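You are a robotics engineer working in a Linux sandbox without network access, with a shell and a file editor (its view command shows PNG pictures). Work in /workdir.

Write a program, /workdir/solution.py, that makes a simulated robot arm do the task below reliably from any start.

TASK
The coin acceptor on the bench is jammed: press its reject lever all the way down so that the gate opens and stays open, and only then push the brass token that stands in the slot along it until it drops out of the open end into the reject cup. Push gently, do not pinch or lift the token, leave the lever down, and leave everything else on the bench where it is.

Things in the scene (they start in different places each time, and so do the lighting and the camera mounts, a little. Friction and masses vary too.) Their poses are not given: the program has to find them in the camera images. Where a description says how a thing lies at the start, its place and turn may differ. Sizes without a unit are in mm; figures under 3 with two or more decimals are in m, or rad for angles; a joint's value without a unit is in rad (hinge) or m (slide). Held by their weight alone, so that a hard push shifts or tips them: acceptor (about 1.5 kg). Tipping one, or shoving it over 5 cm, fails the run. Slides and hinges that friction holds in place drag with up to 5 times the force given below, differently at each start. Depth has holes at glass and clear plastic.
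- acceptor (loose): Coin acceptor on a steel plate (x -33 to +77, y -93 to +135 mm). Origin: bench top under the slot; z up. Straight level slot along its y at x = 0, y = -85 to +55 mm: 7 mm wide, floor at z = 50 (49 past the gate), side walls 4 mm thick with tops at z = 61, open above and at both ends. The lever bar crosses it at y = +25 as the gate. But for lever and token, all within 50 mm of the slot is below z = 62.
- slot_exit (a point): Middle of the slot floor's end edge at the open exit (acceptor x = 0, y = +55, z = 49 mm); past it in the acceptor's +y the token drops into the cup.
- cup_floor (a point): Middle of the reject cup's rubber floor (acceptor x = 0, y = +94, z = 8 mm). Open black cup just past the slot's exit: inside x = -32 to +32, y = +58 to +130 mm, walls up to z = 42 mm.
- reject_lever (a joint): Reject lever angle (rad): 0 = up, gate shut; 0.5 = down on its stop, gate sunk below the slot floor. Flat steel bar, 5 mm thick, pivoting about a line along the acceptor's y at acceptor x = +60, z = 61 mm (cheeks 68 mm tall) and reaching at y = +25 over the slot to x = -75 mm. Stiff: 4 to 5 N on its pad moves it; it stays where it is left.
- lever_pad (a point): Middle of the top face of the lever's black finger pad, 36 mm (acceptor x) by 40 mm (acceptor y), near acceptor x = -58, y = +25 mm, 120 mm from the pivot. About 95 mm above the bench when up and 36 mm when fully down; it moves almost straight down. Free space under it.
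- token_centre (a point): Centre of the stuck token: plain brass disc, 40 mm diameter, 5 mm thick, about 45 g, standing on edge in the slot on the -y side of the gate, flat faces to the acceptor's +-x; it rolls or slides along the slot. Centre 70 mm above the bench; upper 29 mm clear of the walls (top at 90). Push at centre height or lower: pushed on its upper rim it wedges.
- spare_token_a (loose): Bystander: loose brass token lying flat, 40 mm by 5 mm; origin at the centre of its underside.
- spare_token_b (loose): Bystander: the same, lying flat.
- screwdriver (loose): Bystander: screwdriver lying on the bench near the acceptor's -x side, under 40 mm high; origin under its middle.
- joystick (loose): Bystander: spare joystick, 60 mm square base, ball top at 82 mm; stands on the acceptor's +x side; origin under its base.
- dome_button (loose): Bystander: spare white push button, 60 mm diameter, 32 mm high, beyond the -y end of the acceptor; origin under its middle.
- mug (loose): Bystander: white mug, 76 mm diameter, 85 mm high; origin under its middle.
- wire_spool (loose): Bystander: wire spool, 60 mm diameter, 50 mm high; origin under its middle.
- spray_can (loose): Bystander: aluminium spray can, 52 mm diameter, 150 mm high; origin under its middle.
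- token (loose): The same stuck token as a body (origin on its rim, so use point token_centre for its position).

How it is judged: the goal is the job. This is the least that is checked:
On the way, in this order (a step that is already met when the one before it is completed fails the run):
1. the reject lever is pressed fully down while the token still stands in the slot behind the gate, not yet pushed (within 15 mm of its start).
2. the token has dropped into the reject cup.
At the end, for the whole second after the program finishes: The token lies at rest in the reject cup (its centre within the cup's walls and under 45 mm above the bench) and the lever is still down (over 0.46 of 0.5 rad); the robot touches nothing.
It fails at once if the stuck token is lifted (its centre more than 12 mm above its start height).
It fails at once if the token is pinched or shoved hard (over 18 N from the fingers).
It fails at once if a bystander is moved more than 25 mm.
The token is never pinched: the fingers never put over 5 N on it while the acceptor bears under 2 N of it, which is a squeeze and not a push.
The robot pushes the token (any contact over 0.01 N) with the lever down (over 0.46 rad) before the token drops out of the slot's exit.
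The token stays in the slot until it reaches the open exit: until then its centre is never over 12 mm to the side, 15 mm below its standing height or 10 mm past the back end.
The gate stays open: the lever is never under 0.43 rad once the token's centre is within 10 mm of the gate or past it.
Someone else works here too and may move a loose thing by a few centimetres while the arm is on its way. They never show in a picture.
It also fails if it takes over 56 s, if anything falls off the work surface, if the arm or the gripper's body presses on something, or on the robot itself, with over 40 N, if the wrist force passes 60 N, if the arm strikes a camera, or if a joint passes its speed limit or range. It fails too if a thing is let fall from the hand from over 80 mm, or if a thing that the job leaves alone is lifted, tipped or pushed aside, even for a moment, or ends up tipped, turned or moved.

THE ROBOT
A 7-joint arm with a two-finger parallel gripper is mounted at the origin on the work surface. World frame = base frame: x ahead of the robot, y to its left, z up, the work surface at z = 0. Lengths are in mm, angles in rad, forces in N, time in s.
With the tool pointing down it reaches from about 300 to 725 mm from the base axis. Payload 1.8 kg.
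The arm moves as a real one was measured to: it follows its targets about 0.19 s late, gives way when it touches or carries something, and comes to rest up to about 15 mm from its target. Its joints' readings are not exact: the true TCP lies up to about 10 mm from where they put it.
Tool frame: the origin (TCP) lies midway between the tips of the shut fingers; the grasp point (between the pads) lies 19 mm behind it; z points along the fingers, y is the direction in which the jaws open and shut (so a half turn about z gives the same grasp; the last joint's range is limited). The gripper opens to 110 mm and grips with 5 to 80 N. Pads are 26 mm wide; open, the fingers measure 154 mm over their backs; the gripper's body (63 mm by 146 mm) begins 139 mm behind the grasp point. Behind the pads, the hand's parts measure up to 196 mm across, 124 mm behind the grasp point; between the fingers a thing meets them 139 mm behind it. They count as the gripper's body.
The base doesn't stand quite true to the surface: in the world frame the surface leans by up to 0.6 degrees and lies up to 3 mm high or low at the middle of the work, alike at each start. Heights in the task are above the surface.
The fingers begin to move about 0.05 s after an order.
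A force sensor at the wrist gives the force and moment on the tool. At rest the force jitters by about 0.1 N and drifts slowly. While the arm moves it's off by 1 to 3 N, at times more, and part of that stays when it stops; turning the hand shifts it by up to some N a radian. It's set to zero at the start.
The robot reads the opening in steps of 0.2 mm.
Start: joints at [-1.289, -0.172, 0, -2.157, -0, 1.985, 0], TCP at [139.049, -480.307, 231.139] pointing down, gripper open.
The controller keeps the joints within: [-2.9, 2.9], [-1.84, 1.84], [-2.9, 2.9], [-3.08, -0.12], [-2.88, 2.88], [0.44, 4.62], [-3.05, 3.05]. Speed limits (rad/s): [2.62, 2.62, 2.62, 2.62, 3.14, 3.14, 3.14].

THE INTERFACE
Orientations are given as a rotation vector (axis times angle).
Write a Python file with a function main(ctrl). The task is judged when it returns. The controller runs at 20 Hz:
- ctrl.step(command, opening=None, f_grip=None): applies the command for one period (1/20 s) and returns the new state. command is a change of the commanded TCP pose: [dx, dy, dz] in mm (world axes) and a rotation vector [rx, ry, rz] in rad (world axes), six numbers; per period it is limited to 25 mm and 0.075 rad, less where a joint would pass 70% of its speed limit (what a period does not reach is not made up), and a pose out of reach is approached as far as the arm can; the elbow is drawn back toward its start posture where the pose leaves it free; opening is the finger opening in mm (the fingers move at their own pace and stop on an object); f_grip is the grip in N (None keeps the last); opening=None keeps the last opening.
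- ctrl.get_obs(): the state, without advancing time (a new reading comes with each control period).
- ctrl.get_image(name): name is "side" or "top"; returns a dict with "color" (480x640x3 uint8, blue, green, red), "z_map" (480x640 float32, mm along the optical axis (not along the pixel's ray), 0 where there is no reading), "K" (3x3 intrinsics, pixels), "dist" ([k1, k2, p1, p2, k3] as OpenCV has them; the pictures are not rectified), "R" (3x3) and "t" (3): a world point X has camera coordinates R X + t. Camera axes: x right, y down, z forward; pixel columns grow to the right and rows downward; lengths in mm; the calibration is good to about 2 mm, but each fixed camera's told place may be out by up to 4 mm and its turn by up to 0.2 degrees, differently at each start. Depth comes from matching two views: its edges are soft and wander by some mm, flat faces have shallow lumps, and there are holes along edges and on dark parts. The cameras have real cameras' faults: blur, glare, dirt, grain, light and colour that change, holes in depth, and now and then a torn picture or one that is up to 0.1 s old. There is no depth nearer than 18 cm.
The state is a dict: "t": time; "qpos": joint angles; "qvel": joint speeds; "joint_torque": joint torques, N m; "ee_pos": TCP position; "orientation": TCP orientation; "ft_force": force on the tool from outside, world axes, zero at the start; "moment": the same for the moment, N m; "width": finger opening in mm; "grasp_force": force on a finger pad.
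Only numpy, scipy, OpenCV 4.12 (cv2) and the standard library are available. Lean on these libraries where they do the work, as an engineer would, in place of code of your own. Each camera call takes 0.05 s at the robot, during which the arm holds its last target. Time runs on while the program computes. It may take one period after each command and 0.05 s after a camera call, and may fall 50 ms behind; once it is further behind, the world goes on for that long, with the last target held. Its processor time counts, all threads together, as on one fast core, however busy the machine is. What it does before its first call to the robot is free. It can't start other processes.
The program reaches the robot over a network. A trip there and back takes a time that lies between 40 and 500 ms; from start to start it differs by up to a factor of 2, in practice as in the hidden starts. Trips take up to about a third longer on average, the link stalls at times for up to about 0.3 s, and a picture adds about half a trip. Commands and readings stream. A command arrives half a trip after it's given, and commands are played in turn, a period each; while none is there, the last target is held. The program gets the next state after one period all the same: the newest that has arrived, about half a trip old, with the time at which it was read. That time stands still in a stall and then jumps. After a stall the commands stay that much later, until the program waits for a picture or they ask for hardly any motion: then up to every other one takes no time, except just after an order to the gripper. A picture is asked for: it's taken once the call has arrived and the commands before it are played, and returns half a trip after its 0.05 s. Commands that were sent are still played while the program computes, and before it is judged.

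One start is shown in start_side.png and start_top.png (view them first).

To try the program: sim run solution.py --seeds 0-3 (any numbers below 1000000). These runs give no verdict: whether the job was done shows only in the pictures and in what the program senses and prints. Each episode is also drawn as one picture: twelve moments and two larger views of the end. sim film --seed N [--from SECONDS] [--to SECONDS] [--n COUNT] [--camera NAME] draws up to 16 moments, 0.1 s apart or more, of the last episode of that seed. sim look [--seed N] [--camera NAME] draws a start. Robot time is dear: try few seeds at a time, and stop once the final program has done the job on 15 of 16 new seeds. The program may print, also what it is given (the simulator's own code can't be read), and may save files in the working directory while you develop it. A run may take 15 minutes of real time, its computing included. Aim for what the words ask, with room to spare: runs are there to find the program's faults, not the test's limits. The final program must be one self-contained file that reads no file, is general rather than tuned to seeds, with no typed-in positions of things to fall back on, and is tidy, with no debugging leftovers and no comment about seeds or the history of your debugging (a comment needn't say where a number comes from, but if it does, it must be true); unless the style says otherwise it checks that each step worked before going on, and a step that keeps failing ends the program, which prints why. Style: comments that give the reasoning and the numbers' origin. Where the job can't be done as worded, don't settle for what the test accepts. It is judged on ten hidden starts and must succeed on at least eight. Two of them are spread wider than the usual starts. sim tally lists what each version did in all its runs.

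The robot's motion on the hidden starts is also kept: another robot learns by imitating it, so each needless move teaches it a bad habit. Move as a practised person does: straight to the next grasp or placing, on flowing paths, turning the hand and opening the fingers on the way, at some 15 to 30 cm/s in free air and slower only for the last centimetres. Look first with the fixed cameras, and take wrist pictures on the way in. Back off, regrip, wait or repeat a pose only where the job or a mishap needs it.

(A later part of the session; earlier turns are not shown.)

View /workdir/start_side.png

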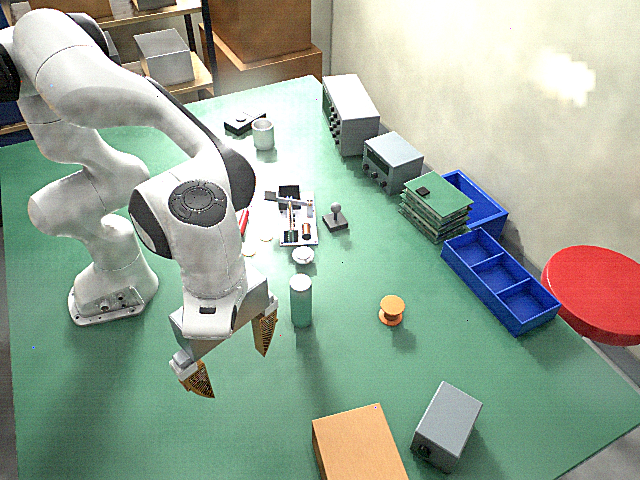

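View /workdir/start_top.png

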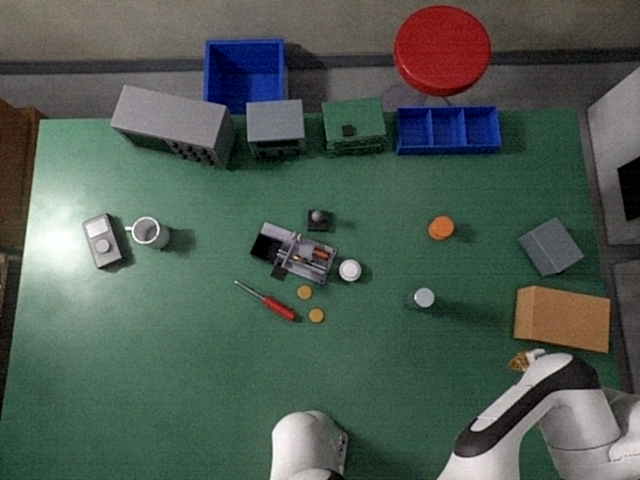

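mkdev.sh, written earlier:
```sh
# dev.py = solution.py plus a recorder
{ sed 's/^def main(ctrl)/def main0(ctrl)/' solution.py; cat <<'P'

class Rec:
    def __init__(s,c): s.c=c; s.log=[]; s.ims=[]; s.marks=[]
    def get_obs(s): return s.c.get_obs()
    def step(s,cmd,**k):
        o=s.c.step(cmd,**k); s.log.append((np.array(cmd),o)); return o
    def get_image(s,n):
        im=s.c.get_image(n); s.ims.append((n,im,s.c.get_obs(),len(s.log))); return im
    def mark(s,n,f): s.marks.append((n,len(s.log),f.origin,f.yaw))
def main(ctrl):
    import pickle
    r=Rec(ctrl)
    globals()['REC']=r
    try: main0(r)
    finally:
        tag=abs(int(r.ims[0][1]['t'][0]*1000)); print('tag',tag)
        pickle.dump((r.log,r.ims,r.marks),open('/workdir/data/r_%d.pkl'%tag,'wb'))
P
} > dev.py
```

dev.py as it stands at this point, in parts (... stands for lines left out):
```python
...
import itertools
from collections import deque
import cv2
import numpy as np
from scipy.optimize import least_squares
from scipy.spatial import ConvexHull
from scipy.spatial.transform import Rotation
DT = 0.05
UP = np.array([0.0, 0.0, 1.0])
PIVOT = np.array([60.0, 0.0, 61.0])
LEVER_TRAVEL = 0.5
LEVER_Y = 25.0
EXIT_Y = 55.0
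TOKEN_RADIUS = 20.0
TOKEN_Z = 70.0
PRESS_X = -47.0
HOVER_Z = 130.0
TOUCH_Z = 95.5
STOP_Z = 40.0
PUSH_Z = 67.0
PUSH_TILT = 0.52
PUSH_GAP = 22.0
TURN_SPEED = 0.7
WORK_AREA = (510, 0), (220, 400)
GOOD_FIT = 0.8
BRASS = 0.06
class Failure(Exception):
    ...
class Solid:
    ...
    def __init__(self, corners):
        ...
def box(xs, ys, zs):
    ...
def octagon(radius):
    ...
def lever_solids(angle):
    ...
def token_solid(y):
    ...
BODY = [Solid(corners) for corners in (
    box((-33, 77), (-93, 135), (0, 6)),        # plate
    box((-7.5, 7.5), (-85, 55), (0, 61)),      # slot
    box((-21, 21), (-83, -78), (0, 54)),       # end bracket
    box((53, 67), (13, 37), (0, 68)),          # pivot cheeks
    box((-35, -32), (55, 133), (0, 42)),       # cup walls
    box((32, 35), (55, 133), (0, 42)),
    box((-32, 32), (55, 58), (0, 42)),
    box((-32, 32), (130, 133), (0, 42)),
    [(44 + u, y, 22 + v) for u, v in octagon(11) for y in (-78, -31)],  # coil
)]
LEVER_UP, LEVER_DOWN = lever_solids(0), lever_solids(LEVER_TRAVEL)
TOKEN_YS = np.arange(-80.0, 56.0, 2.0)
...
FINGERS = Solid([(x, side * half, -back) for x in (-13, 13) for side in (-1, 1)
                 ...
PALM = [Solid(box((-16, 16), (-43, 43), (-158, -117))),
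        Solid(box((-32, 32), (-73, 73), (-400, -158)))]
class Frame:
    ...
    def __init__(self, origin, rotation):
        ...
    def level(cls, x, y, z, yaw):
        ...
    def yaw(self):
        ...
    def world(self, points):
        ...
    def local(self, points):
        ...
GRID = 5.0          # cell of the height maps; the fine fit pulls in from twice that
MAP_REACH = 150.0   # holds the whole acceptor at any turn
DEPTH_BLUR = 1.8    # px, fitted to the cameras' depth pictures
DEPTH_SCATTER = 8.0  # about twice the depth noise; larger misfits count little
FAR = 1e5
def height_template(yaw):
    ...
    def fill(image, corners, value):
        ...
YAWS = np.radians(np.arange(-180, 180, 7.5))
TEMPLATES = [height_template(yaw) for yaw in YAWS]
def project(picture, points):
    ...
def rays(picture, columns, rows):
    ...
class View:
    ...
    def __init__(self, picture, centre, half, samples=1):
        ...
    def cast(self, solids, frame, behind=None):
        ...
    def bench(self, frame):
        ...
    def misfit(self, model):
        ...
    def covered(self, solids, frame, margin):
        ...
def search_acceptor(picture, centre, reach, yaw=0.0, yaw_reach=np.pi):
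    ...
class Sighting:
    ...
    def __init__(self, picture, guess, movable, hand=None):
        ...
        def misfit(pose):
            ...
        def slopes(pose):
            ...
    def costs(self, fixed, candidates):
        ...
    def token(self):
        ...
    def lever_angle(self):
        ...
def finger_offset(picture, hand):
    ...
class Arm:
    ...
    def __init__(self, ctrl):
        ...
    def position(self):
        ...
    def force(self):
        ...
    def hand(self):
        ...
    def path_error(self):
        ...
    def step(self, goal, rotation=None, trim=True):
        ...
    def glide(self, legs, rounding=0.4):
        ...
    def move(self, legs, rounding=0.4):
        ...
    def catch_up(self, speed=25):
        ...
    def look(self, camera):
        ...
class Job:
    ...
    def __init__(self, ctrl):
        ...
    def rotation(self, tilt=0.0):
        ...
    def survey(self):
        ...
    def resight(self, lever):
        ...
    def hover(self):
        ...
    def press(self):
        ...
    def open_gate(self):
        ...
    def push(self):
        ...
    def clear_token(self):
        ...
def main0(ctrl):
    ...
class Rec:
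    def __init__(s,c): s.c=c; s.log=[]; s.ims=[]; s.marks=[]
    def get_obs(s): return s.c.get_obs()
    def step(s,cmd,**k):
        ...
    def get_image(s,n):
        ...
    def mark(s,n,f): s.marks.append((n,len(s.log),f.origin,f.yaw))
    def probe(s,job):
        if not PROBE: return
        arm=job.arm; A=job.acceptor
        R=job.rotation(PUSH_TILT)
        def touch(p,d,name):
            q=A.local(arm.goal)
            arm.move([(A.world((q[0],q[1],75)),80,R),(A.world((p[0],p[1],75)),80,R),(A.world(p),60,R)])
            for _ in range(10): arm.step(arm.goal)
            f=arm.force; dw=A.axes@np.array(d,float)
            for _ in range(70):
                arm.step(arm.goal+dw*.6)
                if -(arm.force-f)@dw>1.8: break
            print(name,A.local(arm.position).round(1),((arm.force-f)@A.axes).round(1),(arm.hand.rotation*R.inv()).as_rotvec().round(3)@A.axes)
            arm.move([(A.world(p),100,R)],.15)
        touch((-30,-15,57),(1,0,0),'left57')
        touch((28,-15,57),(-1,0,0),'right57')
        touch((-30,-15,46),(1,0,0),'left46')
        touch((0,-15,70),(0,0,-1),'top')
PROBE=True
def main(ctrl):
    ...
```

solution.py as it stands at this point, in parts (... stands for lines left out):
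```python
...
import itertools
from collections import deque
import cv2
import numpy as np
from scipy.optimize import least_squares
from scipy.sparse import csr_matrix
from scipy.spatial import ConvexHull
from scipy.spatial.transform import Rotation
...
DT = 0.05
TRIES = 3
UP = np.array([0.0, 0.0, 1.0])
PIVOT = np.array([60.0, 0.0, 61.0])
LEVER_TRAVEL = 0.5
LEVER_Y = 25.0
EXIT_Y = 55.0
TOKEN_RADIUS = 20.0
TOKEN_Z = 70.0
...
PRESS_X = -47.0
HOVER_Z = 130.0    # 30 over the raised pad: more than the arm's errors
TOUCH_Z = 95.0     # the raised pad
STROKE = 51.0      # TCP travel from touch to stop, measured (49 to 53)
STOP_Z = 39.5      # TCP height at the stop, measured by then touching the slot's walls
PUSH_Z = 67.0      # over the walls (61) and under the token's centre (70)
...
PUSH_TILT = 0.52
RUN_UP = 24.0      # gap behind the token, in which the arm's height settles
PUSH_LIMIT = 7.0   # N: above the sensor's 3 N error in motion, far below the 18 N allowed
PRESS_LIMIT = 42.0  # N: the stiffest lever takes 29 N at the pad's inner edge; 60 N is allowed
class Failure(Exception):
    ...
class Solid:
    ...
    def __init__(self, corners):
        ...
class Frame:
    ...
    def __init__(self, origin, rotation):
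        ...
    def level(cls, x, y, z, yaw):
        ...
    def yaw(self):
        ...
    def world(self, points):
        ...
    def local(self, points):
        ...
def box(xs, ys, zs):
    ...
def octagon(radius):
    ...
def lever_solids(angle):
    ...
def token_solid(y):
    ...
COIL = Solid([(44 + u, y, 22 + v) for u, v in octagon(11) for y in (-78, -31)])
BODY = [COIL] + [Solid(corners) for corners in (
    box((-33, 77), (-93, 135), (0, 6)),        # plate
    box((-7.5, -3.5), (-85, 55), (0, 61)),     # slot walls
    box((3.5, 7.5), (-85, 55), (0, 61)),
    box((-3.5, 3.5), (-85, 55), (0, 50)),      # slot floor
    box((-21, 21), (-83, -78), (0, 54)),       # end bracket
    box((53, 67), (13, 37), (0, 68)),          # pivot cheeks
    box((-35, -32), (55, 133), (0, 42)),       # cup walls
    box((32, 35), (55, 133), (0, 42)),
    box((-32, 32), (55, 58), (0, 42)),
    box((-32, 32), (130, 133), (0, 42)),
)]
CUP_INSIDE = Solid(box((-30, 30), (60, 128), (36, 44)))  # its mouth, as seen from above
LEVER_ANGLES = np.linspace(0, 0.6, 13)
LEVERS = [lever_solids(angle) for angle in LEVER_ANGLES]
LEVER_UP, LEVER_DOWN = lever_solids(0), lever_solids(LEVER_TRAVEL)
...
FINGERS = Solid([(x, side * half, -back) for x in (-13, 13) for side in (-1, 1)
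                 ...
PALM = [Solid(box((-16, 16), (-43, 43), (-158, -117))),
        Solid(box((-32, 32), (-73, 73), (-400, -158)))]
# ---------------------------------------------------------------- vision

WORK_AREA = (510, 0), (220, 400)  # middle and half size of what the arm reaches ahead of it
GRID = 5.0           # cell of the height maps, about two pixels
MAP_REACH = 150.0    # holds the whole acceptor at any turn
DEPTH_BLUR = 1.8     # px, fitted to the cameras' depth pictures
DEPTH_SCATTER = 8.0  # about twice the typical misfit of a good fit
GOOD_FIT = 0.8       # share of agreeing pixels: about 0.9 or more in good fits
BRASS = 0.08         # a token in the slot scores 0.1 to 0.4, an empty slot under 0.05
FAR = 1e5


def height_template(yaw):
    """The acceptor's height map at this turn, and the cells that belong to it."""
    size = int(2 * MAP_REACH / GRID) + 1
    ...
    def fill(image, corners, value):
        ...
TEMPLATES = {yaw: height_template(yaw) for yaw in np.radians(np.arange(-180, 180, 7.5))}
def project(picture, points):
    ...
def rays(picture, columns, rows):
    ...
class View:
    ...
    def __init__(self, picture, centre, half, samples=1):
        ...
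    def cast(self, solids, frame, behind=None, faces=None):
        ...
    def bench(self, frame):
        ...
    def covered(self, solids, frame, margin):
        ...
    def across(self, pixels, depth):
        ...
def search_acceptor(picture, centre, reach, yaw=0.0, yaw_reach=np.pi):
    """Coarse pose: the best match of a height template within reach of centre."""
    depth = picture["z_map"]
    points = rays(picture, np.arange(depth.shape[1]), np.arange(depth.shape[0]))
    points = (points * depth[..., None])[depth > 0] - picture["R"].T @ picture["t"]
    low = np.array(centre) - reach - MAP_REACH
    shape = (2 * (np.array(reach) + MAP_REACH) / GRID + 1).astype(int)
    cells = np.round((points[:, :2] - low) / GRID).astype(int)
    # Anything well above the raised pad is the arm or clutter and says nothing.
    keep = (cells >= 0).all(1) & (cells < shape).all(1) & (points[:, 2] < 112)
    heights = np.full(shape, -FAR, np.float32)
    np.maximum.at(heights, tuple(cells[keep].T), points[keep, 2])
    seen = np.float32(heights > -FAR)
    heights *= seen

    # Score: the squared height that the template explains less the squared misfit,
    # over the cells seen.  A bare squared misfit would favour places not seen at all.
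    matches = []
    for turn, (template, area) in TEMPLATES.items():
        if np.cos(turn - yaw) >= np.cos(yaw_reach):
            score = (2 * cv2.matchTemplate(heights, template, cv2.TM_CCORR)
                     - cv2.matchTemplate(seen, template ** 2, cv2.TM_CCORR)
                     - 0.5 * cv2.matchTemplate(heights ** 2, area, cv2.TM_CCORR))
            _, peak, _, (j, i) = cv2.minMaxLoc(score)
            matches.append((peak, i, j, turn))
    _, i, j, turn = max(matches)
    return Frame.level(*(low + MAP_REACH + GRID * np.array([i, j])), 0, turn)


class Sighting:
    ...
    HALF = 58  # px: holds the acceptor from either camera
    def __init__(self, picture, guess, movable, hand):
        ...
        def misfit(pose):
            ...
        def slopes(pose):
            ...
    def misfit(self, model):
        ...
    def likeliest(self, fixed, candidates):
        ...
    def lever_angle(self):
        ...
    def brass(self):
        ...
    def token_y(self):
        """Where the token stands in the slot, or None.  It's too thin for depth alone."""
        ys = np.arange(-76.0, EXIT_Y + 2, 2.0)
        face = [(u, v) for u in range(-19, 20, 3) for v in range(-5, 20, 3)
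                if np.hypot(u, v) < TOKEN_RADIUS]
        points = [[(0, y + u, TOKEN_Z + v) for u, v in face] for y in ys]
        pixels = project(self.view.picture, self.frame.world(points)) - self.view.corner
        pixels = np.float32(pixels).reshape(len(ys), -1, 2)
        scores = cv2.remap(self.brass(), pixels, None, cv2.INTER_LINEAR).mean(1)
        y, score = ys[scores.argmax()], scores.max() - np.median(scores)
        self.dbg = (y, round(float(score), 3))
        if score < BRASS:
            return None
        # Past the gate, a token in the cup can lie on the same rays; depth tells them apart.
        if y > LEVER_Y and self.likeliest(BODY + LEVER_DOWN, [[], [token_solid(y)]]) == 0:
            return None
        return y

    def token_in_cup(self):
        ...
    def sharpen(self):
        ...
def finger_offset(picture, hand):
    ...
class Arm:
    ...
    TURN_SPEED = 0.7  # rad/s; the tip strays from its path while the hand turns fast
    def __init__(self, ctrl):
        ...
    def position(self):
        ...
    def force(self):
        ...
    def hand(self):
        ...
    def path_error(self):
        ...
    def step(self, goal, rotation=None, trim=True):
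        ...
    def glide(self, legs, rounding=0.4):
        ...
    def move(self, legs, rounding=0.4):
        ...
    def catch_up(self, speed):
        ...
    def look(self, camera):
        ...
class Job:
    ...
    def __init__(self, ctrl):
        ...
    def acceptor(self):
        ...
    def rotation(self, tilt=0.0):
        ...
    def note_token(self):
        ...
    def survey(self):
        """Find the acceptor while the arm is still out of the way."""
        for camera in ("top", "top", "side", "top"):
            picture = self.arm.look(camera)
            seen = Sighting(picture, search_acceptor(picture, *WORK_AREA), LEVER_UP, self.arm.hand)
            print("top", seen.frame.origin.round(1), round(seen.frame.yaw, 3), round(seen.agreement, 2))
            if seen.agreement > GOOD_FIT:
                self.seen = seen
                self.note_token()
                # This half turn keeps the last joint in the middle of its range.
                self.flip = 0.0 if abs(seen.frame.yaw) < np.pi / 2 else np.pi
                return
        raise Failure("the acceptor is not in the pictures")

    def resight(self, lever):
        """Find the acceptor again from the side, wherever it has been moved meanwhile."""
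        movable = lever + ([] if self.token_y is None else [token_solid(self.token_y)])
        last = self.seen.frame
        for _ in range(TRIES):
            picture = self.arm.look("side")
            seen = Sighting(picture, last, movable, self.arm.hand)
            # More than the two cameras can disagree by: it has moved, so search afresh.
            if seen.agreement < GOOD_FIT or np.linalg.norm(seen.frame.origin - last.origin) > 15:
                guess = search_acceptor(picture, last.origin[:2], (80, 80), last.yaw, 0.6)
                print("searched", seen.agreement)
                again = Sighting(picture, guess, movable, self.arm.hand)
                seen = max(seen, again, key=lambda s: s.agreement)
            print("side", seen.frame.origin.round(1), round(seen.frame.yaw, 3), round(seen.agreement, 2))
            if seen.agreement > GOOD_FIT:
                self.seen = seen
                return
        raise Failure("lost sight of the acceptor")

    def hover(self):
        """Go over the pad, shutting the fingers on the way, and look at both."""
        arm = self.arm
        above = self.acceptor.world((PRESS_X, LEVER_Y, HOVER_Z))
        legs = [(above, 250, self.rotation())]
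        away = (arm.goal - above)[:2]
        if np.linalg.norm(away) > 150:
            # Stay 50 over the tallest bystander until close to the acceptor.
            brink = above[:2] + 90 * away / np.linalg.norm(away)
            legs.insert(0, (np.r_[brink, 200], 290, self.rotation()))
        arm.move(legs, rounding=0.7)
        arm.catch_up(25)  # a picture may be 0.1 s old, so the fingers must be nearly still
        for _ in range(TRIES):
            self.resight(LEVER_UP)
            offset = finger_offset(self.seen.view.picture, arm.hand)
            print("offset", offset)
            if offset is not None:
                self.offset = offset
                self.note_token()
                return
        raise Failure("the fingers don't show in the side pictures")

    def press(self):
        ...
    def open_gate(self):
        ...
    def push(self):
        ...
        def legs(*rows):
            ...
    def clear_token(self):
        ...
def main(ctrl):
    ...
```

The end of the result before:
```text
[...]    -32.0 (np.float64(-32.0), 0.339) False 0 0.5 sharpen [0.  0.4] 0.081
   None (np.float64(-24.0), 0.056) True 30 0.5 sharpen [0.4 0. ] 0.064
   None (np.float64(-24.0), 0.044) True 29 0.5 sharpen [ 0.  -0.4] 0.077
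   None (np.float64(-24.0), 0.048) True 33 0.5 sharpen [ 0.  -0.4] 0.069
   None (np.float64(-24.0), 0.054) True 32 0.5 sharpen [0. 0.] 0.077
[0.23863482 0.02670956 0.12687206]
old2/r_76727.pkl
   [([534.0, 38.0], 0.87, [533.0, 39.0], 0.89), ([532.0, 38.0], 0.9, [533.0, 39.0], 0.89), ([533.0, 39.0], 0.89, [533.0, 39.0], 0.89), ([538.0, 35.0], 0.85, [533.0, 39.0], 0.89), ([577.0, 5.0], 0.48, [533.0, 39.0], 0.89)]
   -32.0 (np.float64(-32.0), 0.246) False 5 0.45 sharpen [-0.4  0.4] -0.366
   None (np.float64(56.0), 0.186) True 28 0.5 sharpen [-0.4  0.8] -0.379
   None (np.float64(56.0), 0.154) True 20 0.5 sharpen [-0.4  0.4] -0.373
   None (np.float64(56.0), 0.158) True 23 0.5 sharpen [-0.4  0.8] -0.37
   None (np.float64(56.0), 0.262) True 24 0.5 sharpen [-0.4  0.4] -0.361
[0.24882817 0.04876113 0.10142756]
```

```bash
cd /workdir; cat > t4.py <<'E'
import pickle,glob,time,numpy as np,cv2
import solution as S
from solution import *
def maps(picture,centre,reach,clip):
    depth = picture["z_map"]
    points = rays(picture, np.arange(depth.shape[1]), np.arange(depth.shape[0]))
    points = (points * depth[..., None])[depth > 0] - picture["R"].T @ picture["t"]
    low = np.array(centre) - reach - MAP_REACH
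    shape = (2 * (np.array(reach) + MAP_REACH) / GRID + 1).astype(int)
    cells = np.round((points[:, :2] - low) / GRID).astype(int)
    keep = (cells >= 0).all(1) & (cells < shape).all(1) & ((points[:, 2] < 112)|clip)
    heights = np.full(shape, -FAR, np.float32)
    np.maximum.at(heights, tuple(cells[keep].T), np.clip(points[keep, 2],-20,130))
    seen = np.float32(heights > -FAR); return heights*seen,seen,low
for f in sorted(glob.glob('data/[gh]*.pkl')):
    o,out=pickle.load(open(f,'rb')); im=out[0][1]; g=search_acceptor(im,*WORK_AREA); r=[]
    for clip in (False,True):
      h,seen,low=maps(im,*WORK_AREA,clip)
      for w in (.25,.5,.75):
        sc=np.max([2*cv2.matchTemplate(h,t,cv2.TM_CCORR)-cv2.matchTemplate(seen,t*t,cv2.TM_CCORR)-w*cv2.matchTemplate(h*h,a,cv2.TM_CCORR) for t,a in TEMPLATES.values()],0)
        i,j=((g.origin[:2]-low-MAP_REACH)/GRID).astype(int); b=sc[i-2:i+3,j-2:j+3].max(); sc[max(i-8,0):i+9,j-8:j+9]=-1e9; r.append('%d/%d'%(b/1e3,sc.max()/1e3))
    print(r)
T=[]
for f in sorted(glob.glob('data/r_*.pkl')):
    log,ims,marks=pickle.load(open(f,'rb')); A=Frame.level(*marks[0][2],marks[0][3]); V=View(ims[-1][1],A.world((0,45,50)),40,6); T.append(V.colour.astype(np.uint8))
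cv2.imwrite('pics/a.png',np.hstack(T))
E
python3 t4.py
```

View /workdir/pics/a.png

```text
['345/-291', '88/-548', '-168/-758', '345/97', '88/-373', '-168/-805']
['538/-143', '213/-464', '-111/-752', '538/0', '213/-434', '-111/-773']
['387/-230', '135/-444', '-116/-659', '387/-66', '135/-444', '-116/-659']
['642/43', '254/-269', '-133/-492', '642/303', '254/-212', '-133/-716']
['446/-168', '175/-414', '-94/-659', '446/28', '175/-414', '-94/-659']
['546/-38', '205/-337', '-135/-560', '546/168', '205/-310', '-135/-634']
['331/-372', '114/-562', '-102/-739', '331/-131', '114/-562', '-102/-751']
['597/-1', '269/-285', '-58/-569', '597/47', '269/-285', '-58/-569']
```

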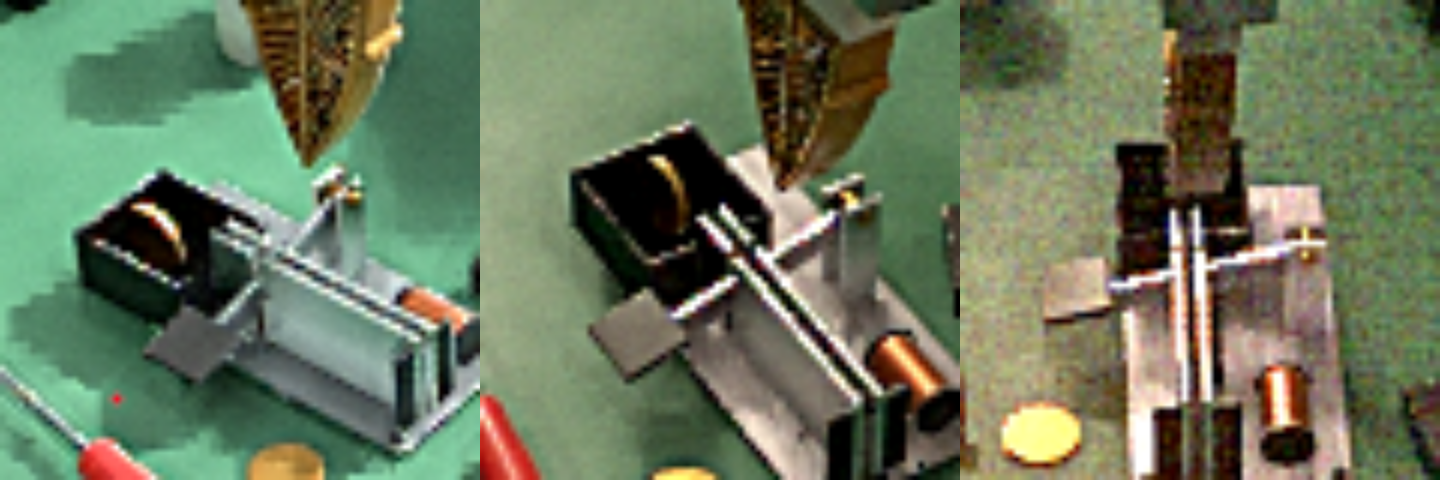

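```bash
cd /workdir; python3 - <<'E'
s=open('solution.py').read()
s=s.replace('''    # Score: the squared height that the template explains less the squared misfit,
    # over the cells seen.  A bare squared misfit would favour places not seen at all.
''','''    # Score: how much better the template fits the cells seen than bare bench does
    # (a plain misfit would favour hidden places), less a share against tall clutter.
''').replace("- 0.5 * cv2.match","- 0.3 * cv2.match")
s=s.replace('''        for camera in ("top", "top", "side", "top"):
            picture = self.arm.look(camera)''','''        for _ in range(TRIES):
            picture = self.arm.look("top")''')
s=s.replace('''GOOD_FIT = 0.8       # share of agreeing pixels: about 0.9 or more in good fits''','''GOOD_FIT = 0.72      # share of agreeing pixels: 0.87 or more when right, under 0.6 when far off''')
s=s.replace('''            # More than the two cameras can disagree by: it has moved, so search afresh.
            if seen.agreement < GOOD_FIT or np.linalg.norm(seen.frame.origin - last.origin) > 15:''','''            # The fit pulls in from about 15 mm only, so on any sign of a move search afresh.
            if seen.agreement < 0.86 or np.linalg.norm((seen.frame.origin - last.origin)[:2]) > 11:''')
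s=s.replace('''        if score < BRASS:
''','''        if score < BRASS or y == ys[-1]:  # a peak past the exit is the token in the cup
''').replace("np.arange(-76.0, EXIT_Y + 2, 2.0)","np.arange(-76.0, EXIT_Y, 2.0)").replace("an empty slot under 0.05","an empty slot under 0.06")
open('solution.py','w').write(s)
m=open('mkdev.sh').read()
m=m.replace("        touch((-30,-15,46),(1,0,0),'left46')\n","").replace("        touch((0,-15,70),(0,0,-1),'top')\n","        touch((0,-15,70),(0,0,-1),'top'); arm.move([(A.world((0,50,75)),150,R)])\n").replace("(-30,-15,57)","(-31,-15,55)").replace("(28,-15,57)","(29,-15,55)").replace("        R=job.rot","        arm.catch_up(30); R=job.rot")
open('mkdev.sh','w').write(m)
E
mkdir -p old3; mv data/r_* old3; sh mkdev.sh; sim run dev.py --seeds 1,5,6,7,8 | grep -v drawn
cat > st.py <<'E'
import pickle,sys,glob,numpy as np
from solution import Frame
np.set_printoptions(suppress=True,precision=1,linewidth=200,floatmode='fixed')
for f in sorted(glob.glob('data/r_*.pkl')):
    log,ims,marks=pickle.load(open(f,'rb')); M={n:(k,Frame.level(*p,y)) for n,k,p,y in marks}
    if 'out' not in M: print(f,'no push'); continue
    k,F=M['push']; P=np.array([F.local(o['ee_pos']) for c,o in log[k:M['out'][0]+6]]); Fo=np.array([o['ft_force']@F.axes for c,o in log[k:M['out'][0]+6]])
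    i=P[:,1].argmin(); i+=np.argmax(P[i:,1]>P[i,1]+22); Q=P[i:]
    print(f,'yaw %.2f'%F.yaw,'x',Q[:,0].min().round(1),Q[:,0].max().round(1),'z',Q[:,2].min().round(1),Q[:,2].max().round(1),'dF',np.ptp(Fo[i:],axis=0),'yend',Q[-1,1].round(1))
E
python3 st.py
```

```text
seed 1: ran (28.89 s, 1.26 s of it while the program computed)
  peaks (forces smoothed over 0.04 s; joint_speed as a share of its limit): {'wrist_N': 22.03, 'joint_speed': 0.3}
  printed:
    top [511.2 177.3  -2.5] 0.417 0.96
    token (np.float64(-34.0), 0.21)
    side [515.2 172.4  -6. ] 0.421 0.96
    contrast 0.263
    offset [-4.75141385 -2.7048284  -4.7128144 ]
    token (np.float64(-32.0), 0.465)
    touch 92.2247486576824 stop 42.42796494626404 drag 10.459880097965167 [-5.04866004 -0.77871372 18.11963158]
    side [514.  172.2  -5.9] 0.399 0.96
    lever 0.49999999999999994
    sharpen [0.8 0.4] 0.399
    token (np.float64(-30.0), 0.447)
    offset [-3.18715116  1.80486733 -8.49147028]
    left57 [-23.5 -14.3  56. ] [-2.4 -0.5  0.7] [ 0.00509603  0.00436239 -0.004     ]
    right57 [ 16.9 -15.8  55.6] [ 2.1  0.3 -1. ] [ 0.01615268 -0.00030134 -0.007     ]
    top [ -3.6 -14.7  61.1] [-0.4 -0.1  5.9] [ 0.01111345  0.00833614 -0.011     ]
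    side [515.  173.4  -4. ] 0.421 0.94
    lever 0.49999999999999994
    token (np.float64(26.0), 0.045) None True 36
    Done: the lever is down and the token is in the cup.
    tag 16950
seed 5: ran (28.56 s, 1.12 s of it while the program computed)
  peaks (forces smoothed over 0.04 s; joint_speed as a share of its limit): {'wrist_N': 21.77, 'joint_speed': 0.38}
  printed:
    top [529.3  14.4   6.3] -0.171 0.97
    token (np.float64(-32.0), 0.265)
    side [530.5   9.5   2.3] -0.172 0.89
    contrast 0.121
    offset [-4.1278501   3.63566004  1.40255095]
    token (np.float64(-20.0), 0.127)
    touch 94.68745571861209 stop 40.907026401112475 drag 9.79235155806859 [-4.63912459  1.14299328 16.2380198 ]
    side [533.8  15.1   3.9] -0.197 0.92
    lever 0.5499999999999999
    sharpen [-1.2  1.2] -0.181
    token (np.float64(-26.0), 0.216)
    offset [-3.05657514  6.10809062 -0.92440682]
    left57 [-20.7 -15.   54.6] [-2.  -1.2  0.6] [-0.00492628  0.0102826   0.001     ]
    right57 [ 23.2 -15.   51.8] [ 1.9 -0.3 -0.8] [ 0.01412405  0.01172652 -0.011     ]
    top [ -5.1 -16.6  61.5] [-0.3  0.1  3.5] [ 0.00160087  0.01350693 -0.006     ]
    side [533.2  11.5   3.1] -0.186 0.94
    lever 0.49999999999999994
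    token (np.float64(46.0), 0.043) None True 47
    Done: the lever is down and the token is in the cup.
    tag 5076
seed 6: ran (28.78 s, 1.12 s of it while the program computed)
  peaks (forces smoothed over 0.04 s; joint_speed as a share of its limit): {'wrist_N': 20.29, 'joint_speed': 0.41}
  printed:
    top [527.7  46.1  -1.2] -0.082 0.96
    token (np.float64(-20.0), 0.119)
    side [532.4  49.4  -3. ] -0.109 0.93
    contrast 0.266
    offset [-3.30714844  1.53930929 -0.08532597]
    token (np.float64(-20.0), 0.272)
    touch 96.23780098034489 stop 44.610056072411666 drag 9.79171082366158 [-4.99934717  0.22317868 16.37522746]
    side [532.2  50.5  -1.1] -0.129 0.96
    lever 0.44999999999999996
    sharpen [0.4 0. ] -0.129
    token (np.float64(-22.0), 0.31)
    offset [-1.92010045  5.01640563 -3.19506826]
    left57 [-24.6 -16.7  53.8] [-2.  -1.   0.7] [-0.00788263  0.01410192  0.001     ]
    right57 [ 17.6 -16.3  54.6] [ 1.9 -0.4 -0.3] [ 0.0091436   0.00723841 -0.008     ]
    top [ -6.5 -15.8  61.5] [0.4 0.7 4.1] [ 0.00142889  0.01228651 -0.004     ]
    side [528.8  53.   -0.6] -0.152 0.95
    lever 0.49999999999999994
    token (np.float64(54.0), 0.124) None True 36
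    Done: the lever is down and the token is in the cup.
    tag 64668
seed 7: ran (28.64 s, 0.96 s of it while the program computed)
  peaks (forces smoothed over 0.04 s; joint_speed as a share of its limit): {'wrist_N': 21.23, 'joint_speed': 0.45}
  printed:
    top [558.6 122.2   1.2] -0.226 0.99
    token (np.float64(-8.0), 0.171)
    side [558.  124.4  -0. ] -0.22 0.92
    contrast 0.215
    offset [-8.8660063   3.83107943 -0.49784436]
    token (np.float64(-10.0), 0.244)
    touch 96.05413726891364 stop 41.203945567692685 drag 10.619434677684328 [-4.27393815 -0.22912848 17.02021468]
    side [558.  124.4  -0. ] -0.22 0.93
    lever 0.49999999999999994
    sharpen [-0.8  0.4] -0.236
    token (np.float64(-18.0), 0.283)
    offset [-7.60577145  6.91131515 -3.06485567]
    left57 [-21.  -13.8  57. ] [-3.4 -0.5  1.4] [-0.01279923  0.00617897  0.002     ]
    right57 [ 19.5 -15.5  55. ] [2.1 0.5 0.3] [ 0.00688032  0.00988236 -0.008     ]
    top [ -5.4 -17.2  61.6] [-1.   0.   4.5] [-0.00572227  0.01096611  0.009     ]
    side [553.3 125.1   0.7] -0.253 0.94
    lever 0.49999999999999994
    token (np.float64(-54.0), 0.018) None True 25
    Done: the lever is down and the token is in the cup.
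    tag 80052
seed 8: ran (29.4 s, 0.83 s of it while the program computed)
  peaks (forces smoothed over 0.04 s; joint_speed as a share of its limit): {'wrist_N': 23.7, 'joint_speed': 0.38}
  printed:
    top [449.4 203.6   2.8] 0.259 0.98
    token (np.float64(-30.0), 0.226)
    side [4.472e+02 1.966e+02 3.000e-01] 0.248 0.92
    contrast 0.167
    offset [-4.35125697 -2.35165022 -4.12515427]
    token (np.float64(-32.0), 0.303)
    touch 90.33714903553862 stop 36.39966119549459 drag 9.751992399153165 [-4.92380234 -1.30845162 17.75366753]
    side [444.5 196.1   1.1] 0.236 0.97
    lever 0.44999999999999996
    sharpen [ 0.8 -0.4] 0.252
    token (np.float64(-32.0), 0.295)
    offset [-5.88311081 -8.23699474  0.68479037]
    left57 [-21.  -14.8  53.8] [-3.  -1.   1.7] [2.88722084e-05 4.12300453e-03 3.00000000e-03]
    right57 [ 21.6 -15.2  50. ] [ 1.9  0.5 -0.1] [ 0.01029834  0.01593563 -0.007     ]
    top [ -7.1 -16.1  61.3] [0.1 0.2 5.8] [ 0.0039603   0.01137172 -0.006     ]
    side [4.450e+02 1.981e+02 2.000e-01] 0.222 0.91
    lever 0.49999999999999994
    token (np.float64(48.0), 0.046) None True 24
    Done: the lever is down and the token is in the cup.
    tag 6701
5 run
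data/r_16950.pkl yaw 0.40 x -0.8 5.5 z 61.7 68.0 dF [1.4 1.7 2.4] yend 51.4
data/r_5076.pkl yaw -0.18 x -1.6 5.7 z 62.1 68.7 dF [1.4 2.0 2.2] yend 54.4
data/r_64668.pkl yaw -0.13 x -0.4 5.0 z 63.0 68.1 dF [1.8 1.6 1.2] yend 54.2
data/r_6701.pkl yaw 0.25 x -0.4 6.0 z 61.9 68.7 dF [1.7 1.8 3.2] yend 51.9
data/r_80052.pkl yaw -0.24 x -0.6 1.0 z 66.5 68.1 dF [1.3 1.7 1.4] yend 51.8
```

```bash
cd /workdir; cat > lg2.py <<'E'
import pickle,sys,numpy as np
from solution import Frame
np.set_printoptions(suppress=True,precision=1,linewidth=200,floatmode='fixed')
for t in sys.argv[1:]:
  log,ims,marks=pickle.load(open('data/r_%s.pkl'%t,'rb')); cmd=ims[0][2]['ee_pos']+np.cumsum([c[:3] for c,o in log],0)
  M={n:(k,Frame.level(*p,y)) for n,k,p,y in marks}; k,F=M['push']; q0=log[k+40][1]['qpos']; print(t,q0)
  for i in range(k+16,M['out'][0]-10,2): o=log[i][1]; print(i-k,F.local(cmd[i]),F.local(o['ee_pos']),((o['qpos']-q0)*1000).round().astype(int),o['ft_force']@F.axes)
E
python3 lg2.py 6701 5076 80052
```

```text
6701 [ 0.1  0.1 -0.2 -2.3  0.6  2.2 -0.7]
16 [-35.5 -52.9 100.6] [-43.4 -12.8  77.1] [ 173 -243  154 -240 -340  247  548] [ 4.3  2.2 -0.4]
18 [-28.9 -63.0 101.3] [-42.6 -30.7  84.3] [ 152 -249   95 -228 -269  203  423] [6.0 0.3 0.2]
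20 [-19.7 -69.7  99.2] [-42.8 -46.0  90.7] [ 127 -247   46 -212 -210  155  316] [ 4.3 -0.5 -1.8]
22 [ -9.9 -74.7  95.7] [-41.9 -58.4  96.5] [ 103 -239    8 -190 -163  108  230] [ 3.4 -0.3 -0.8]
24 [ -2.0 -78.4  91.9] [-37.3 -70.2 101.1] [  76 -215  -21 -157 -119   63  153] [ 3.8 -2.1 -0.4]
26 [  2.1 -80.0  87.5] [-30.6 -76.7 101.8] [  59 -185  -33 -125  -90   37  108] [ 5.3 -2.0 -0.3]
28 [  3.2 -79.8  82.8] [-21.8 -80.2  99.1] [  45 -143  -35  -87  -64   19   74] [ 5.0 -1.2 -0.8]
30 [  3.2 -79.1  77.8] [-14.4 -81.6  95.2] [  38 -106  -35  -56  -44    7   52] [ 5.8 -0.6 -0.3]
32 [  3.2 -78.2  73.0] [ -8.4 -83.4  89.8] [ 32 -72 -35 -30 -30   1  34] [ 5.8 -0.6 -1.9]
34 [  3.2 -76.9  69.1] [ -4.4 -84.9  82.7] [ 24 -41 -29 -11 -18   0  20] [ 5.7 -1.1 -1.6]
36 [  5.3 -71.9  67.6] [ -4.0 -84.0  76.3] [ 15 -20 -20  -3 -10   0  10] [ 6.0 -0.9 -1.4]
38 [  6.5 -67.8  67.4] [ -4.9 -82.0  72.0] [  8  -9 -11  -1  -5   0   4] [ 5.8 -0.7 -1.7]
40 [  8.1 -64.1  67.7] [ -6.1 -79.0  68.5] [0 0 0 0 0 0 0] [ 4.7 -0.6 -1.9]
42 [  9.6 -61.4  68.0] [ -5.8 -75.6  66.9] [-5  5 11  1  4  2  0] [ 4.9 -0.6 -2.1]
44 [ 10.5 -58.7  68.1] [ -4.5 -71.2  66.2] [-8  7 22  2  8  5  0] [ 5.1 -0.5 -1.2]
46 [ 10.6 -54.6  68.1] [ -2.9 -66.8  66.4] [-10   8  34   3  11   9   0] [ 5.6 -0.5 -1.9]
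48 [ 10.3 -49.6  68.1] [ -1.2 -63.2  66.9] [-13   9  44   4  13  12   0] [ 4.8 -0.5 -1.7]
50 [  9.6 -44.1  67.8] [  0.1 -60.5  67.4] [-16   9  53   5  15  14   0] [ 5.0 -0.5 -1.3]
52 [  8.9 -38.6  67.5] [  0.7 -58.6  67.5] [-18   9  59   5  16  16   0] [ 5.5 -0.1 -1.5]
54 [  8.5 -33.1  67.4] [  0.7 -58.6  67.5] [-18   9  59   5  16  16   0] [ 5.5 -0.1 -1.5]
56 [  8.3 -27.6  67.3] [  3.5 -49.0  68.1] [-21   9  82   5  23  24   8] [ 5.3 -0.4 -1.4]
58 [  6.4 -22.1  66.8] [  4.4 -44.7  68.2] [-21   9  91   5  25  27  13] [ 5.4 -0.5 -1.8]
60 [  5.0 -16.6  66.5] [  4.8 -42.4  68.3] [-21   9  96   5  26  29  16] [ 5.0 -0.3 -2.0]
62 [  3.9 -11.1  66.2] [  5.5 -39.6  68.3] [-21   9 102   4  29  32  19] [ 5.7 -1.2 -1.6]
64 [ 2.5 -5.6 66.0] [  6.0 -35.3  67.9] [-21   9 110   2  32  38  24] [ 5.6 -1.1 -1.6]
66 [ 1.2 -0.1 66.0] [  5.9 -30.8  67.1] [-21   9 120  -1  36  44  29] [ 5.4 -0.8 -1.1]
68 [ 0.2  5.4 66.6] [  5.1 -24.2  65.3] [-21   9 133  -7  42  53  35] [ 5.3 -0.8 -1.6]
70 [-0.3 10.9 67.8] [  4.2 -19.3  63.8] [-21   9 143 -12  46  60  39] [ 5.6 -0.9 -1.5]
72 [-0.6 16.4 69.2] [  3.3 -13.8  62.2] [-21   9 155 -18  51  68  43] [ 5.7 -1.5 -1.6]
74 [-0.8 21.9 70.8] [ 3.4 -9.7 62.1] [-21   8 163 -21  55  74  48] [ 4.4 -1.0  0.5]
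76 [-1.4 27.5 71.7] [ 3.2 -5.5 62.5] [-20   5 170 -25  59  78  53] [ 5.3 -1.7 -0.9]
78 [-1.7 33.1 72.5] [ 2.2  0.3 62.3] [-15   2 178 -31  63  84  60] [ 5.4 -0.2 -0.5]
80 [-1.6 38.6 73.3] [ 1.3  6.5 62.7] [-10  -2 185 -35  67  90  69] [ 5.4 -1.3 -1.0]
5076 [-0.3  0.2 -0.1 -2.2  0.6  2.2 -0.6]
16 [-29.8 -53.2 101.1] [-33.7 -12.1  79.5] [ 197 -197  109 -196 -335  228  518] [ 1.3 -1.5  1.0]
18 [-23.5 -63.7 101.8] [-34.2 -30.3  85.1] [ 166 -204   70 -192 -259  191  399] [-1.0 -2.1  1.3]
20 [-14.8 -70.8  99.5] [-35.2 -47.6  90.2] [ 132 -204   33 -181 -192  145  289] [-1.5 -3.9  0.3]
22 [ -5.4 -76.1  95.8] [-35.1 -61.2  95.6] [ 101 -199    4 -166 -141  101  204] [-1.4 -4.4  0.4]
24 [  1.4 -79.6  91.6] [-31.8 -72.5  99.8] [  72 -184  -16 -141 -101   61  136] [-1.7 -4.3  0.9]
26 [  4.5 -80.8  87.1] [-24.7 -79.4 100.8] [  49 -154  -25 -107  -67   31   87] [-2.0 -4.4  0.2]
28 [  5.1 -80.4  82.2] [-24.7 -79.4 100.8] [  49 -154  -25 -107  -67   31   87] [-2.0 -4.4  0.2]
30 [  5.1 -79.6  77.2] [ -9.5 -84.4  93.5] [ 25 -82 -25 -42 -28   4  36] [-1.0 -4.2 -0.0]
32 [  5.1 -78.7  72.5] [ -4.4 -86.2  86.9] [ 20 -50 -25 -19 -17   0  21] [-0.6 -4.1 -0.7]
34 [  5.1 -77.2  69.0] [ -2.0 -86.4  80.9] [ 16 -28 -23  -6 -11   0  13] [-0.3 -4.2  0.1]
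36 [  6.3 -71.3  68.1] [ -2.0 -84.7  76.7] [ 11 -15 -16  -1  -7   0   8] [ 0.2 -4.4 -0.3]
38 [  6.9 -66.7  68.0] [ -2.9 -82.6  73.4] [ 6 -7 -9  0 -4  0  4] [-0.9 -3.5 -0.4]
40 [  8.0 -63.3  68.2] [ -4.3 -80.0  70.2] [0 0 0 0 0 0 0] [-0.6 -3.9 -0.4]
42 [  9.3 -60.4  68.5] [ -4.6 -77.3  68.1] [-4  5  8  0  3  2 -1] [-1.0 -4.5 -0.5]
44 [ 10.3 -57.3  68.5] [ -3.8 -72.7  66.8] [-7  8 20  0  6  7 -1] [-0.3 -3.4 -0.1]
46 [ 10.6 -53.3  68.4] [ -2.7 -68.2  66.6] [-7  9 29  0  9 11 -1] [-0.8 -4.0 -1.4]
48 [ 10.4 -48.2  68.4] [ -1.6 -63.9  66.8] [-8  9 38  0 11 15 -1] [-0.9 -3.8 -0.5]
50 [ 10.1 -42.7  68.3] [ -0.6 -60.7  67.0] [-9  9 46  0 12 19 -1] [-0.7 -3.3 -0.4]
52 [  9.7 -37.2  68.2] [  0.3 -57.8  67.2] [-11   9  54   0  13  22  -1] [-0.8 -4.0 -0.8]
54 [  9.1 -31.7  68.0] [  1.4 -54.1  67.5] [-13   9  62   0  16  25   2] [-1.3 -3.8 -0.8]
56 [  8.4 -26.2  67.8] [  2.5 -49.6  67.8] [-13   9  71   0  18  30   7] [-0.1 -3.7 -0.3]
58 [  7.3 -20.7  67.5] [  3.3 -45.6  68.1] [-13  10  79   0  19  33  12] [-0.7 -3.6 -0.8]
60 [  6.1 -15.2  67.1] [  4.6 -38.6  68.5] [-13  10  92   0  23  39  21] [-0.9 -3.3  0.0]
62 [ 4.8 -9.7 66.7] [  5.4 -33.7  68.7] [-13  10 102   0  25  43  27] [-0.2 -3.1 -0.1]
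64 [ 3.3 -4.2 66.3] [  5.7 -28.5  68.3] [-13  10 112  -3  28  49  33] [-0.6 -3.5 -0.7]
66 [ 2.2  1.3 66.3] [  5.3 -23.0  67.3] [-13  10 123  -7  32  57  38] [-1.3 -3.3 -1.1]
68 [ 1.5  6.8 66.8] [  4.6 -18.3  66.1] [-12  10 131 -12  36  64  42] [-0.9 -3.5 -0.9]
70 [ 1.1 12.3 67.7] [  3.7 -13.6  64.7] [-11  10 139 -16  40  71  46] [-1.1 -3.8  0.1]
72 [ 0.8 17.8 68.8] [ 2.7 -7.3 63.2] [ -7  10 148 -22  45  80  51] [-0.3 -3.2 -0.7]
74 [ 0.8 23.3 70.3] [ 2.1 -1.7 62.2] [ -2  10 154 -26  49  87  57] [-0.5 -4.7  0.7]
76 [ 0.7 28.8 71.6] [ 2.4  3.2 62.3] [  2   9 160 -27  51  92  64] [-1.0 -4.7  0.0]
78 [ 0.2 34.3 72.4] [ 2.5  8.6 62.7] [  7   8 165 -28  54  97  72] [-0.2 -4.8  0.0]
80 [-0.2 39.8 73.0] [ 2.2 14.9 63.2] [ 14   7 172 -30  57 102  81] [-0.6 -3.7 -0.8]
80052 [-0.1  0.2 -0.0 -2.3  0.7  2.3 -0.4]
16 [-26.3 -41.2 102.8] [-27.5   4.5  82.6] [ 173  -61  101    6 -440   82  607] [-0.8  2.0  1.1]
18 [-18.9 -49.8 102.3] [-21.8 -16.1  89.5] [ 132  -90   71  -24 -325   79  456] [-0.4 -0.2 -0.5]
20 [ -9.6 -56.0  99.2] [-18.7 -35.1  93.3] [  96 -106   41  -42 -232   62  326] [-0.9 -1.2 -0.7]
22 [ -1.0 -60.7  95.3] [-15.8 -50.6  95.4] [  66 -109   15  -48 -161   38  222] [-1.2 -1.7  0.1]
24 [  4.3 -63.2  91.0] [-13.1 -60.6  96.8] [  43 -108   -1  -48 -115   19  152] [-2.0 -1.1  1.0]
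26 [  6.1 -63.6  86.2] [-10.3 -67.6  96.2] [  25 -100  -11  -45  -76    6   95] [-2.2 -1.4  0.8]
28 [  6.2 -62.9  81.3] [ -6.5 -70.4  93.6] [ 12 -83 -14 -35 -51  -2  60] [-2.1 -0.1  1.2]
30 [  6.2 -62.1  76.4] [ -2.5 -71.2  89.3] [  5 -63 -14 -22 -34  -4  36] [-1.4 -0.8  0.6]
32 [  6.2 -61.0  72.1] [ -0.7 -70.7  83.8] [  3 -43 -14 -13 -23  -4  22] [-1.2 -1.0  0.7]
34 [  6.5 -57.3  69.7] [ -1.0 -69.3  78.4] [  3 -28 -14  -7 -16  -4  12] [-1.0 -0.5  0.7]
36 [  7.1 -53.0  69.0] [ -2.3 -67.3  73.7] [  2 -15 -11  -4  -9  -4   5] [-1.6  0.4  0.4]
38 [  8.2 -49.7  69.1] [ -3.5 -65.1  70.3] [ 1 -7 -7 -2 -4 -3  1] [-1.8 -0.4  0.2]
40 [  9.4 -46.8  69.3] [ -3.8 -61.8  68.0] [0 0 0 0 0 0 0] [-2.1 -0.6  0.0]
42 [ 10.2 -44.3  69.1] [ -3.3 -57.2  67.1] [0 5 9 3 3 4 0] [-1.9 -0.3 -0.1]
44 [ 10.5 -40.6  68.9] [ -2.4 -53.9  67.3] [ 0  8 15  7  4  7  0] [-2.0 -1.2  1.0]
46 [ 10.4 -35.6  68.6] [ -1.1 -50.5  67.8] [ 0 10 21 11  5  9  0] [-1.8 -0.6  0.8]
48 [  9.9 -30.2  68.2] [  0.0 -47.8  68.1] [ 0 13 26 15  6 11  0] [-1.4 -0.6  1.3]
50 [  9.4 -24.7  67.9] [  0.7 -44.4  68.0] [ 0 15 32 17  8 15  0] [-2.3 -0.6  0.9]
52 [  8.9 -19.2  67.8] [  0.8 -40.1  67.6] [ 0 18 41 18 11 20  1] [-2.2 -0.3  0.8]
54 [  8.7 -13.7  67.9] [  0.5 -35.6  67.1] [ 0 20 50 18 13 26  5] [-1.8 -0.2  0.6]
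56 [ 8.8 -8.2 68.2] [ -0.0 -30.0  66.6] [ 0 22 61 19 15 33 12] [-1.2  0.5  0.3]
58 [ 9.0 -2.7 68.4] [ -0.4 -24.9  66.5] [ 0 23 72 19 17 38 19] [-1.8  0.1 -0.1]
60 [ 9.3  2.8 68.6] [ -0.6 -19.9  66.7] [ 1 25 81 20 18 43 27] [-2.4 -1.1  0.5]
62 [ 9.5  8.3 68.5] [ -0.5 -15.3  67.0] [ 4 26 87 23 18 48 35] [-1.6 -1.1  1.0]
64 [ 9.5 13.8 68.4] [ -0.4 -12.2  67.3] [ 6 27 91 24 19 51 40] [-1.8 -0.4  0.1]
66 [ 9.5 19.3 68.2] [ -0.4 -12.2  67.3] [ 6 27 91 24 19 51 40] [-1.8 -0.4  0.1]
68 [ 9.6 24.8 68.2] [ -0.4 -12.2  67.3] [ 6 27 91 24 19 51 40] [-1.8 -0.4  0.1]
70 [ 9.5 30.9 68.0] [ 0.2  4.2 67.6] [ 21  36 108  34  20  66  67] [-1.9  0.1  0.9]
72 [ 9.3 36.1 67.9] [ 0.3  5.2 67.2] [ 22  38 109  36  20  67  68] [-1.7 -0.7  0.7]
74 [ 9.2 41.6 68.0] [ 0.7  6.7 67.1] [ 23  39 111  37  20  70  72] [-1.3 -0.9  0.9]
```

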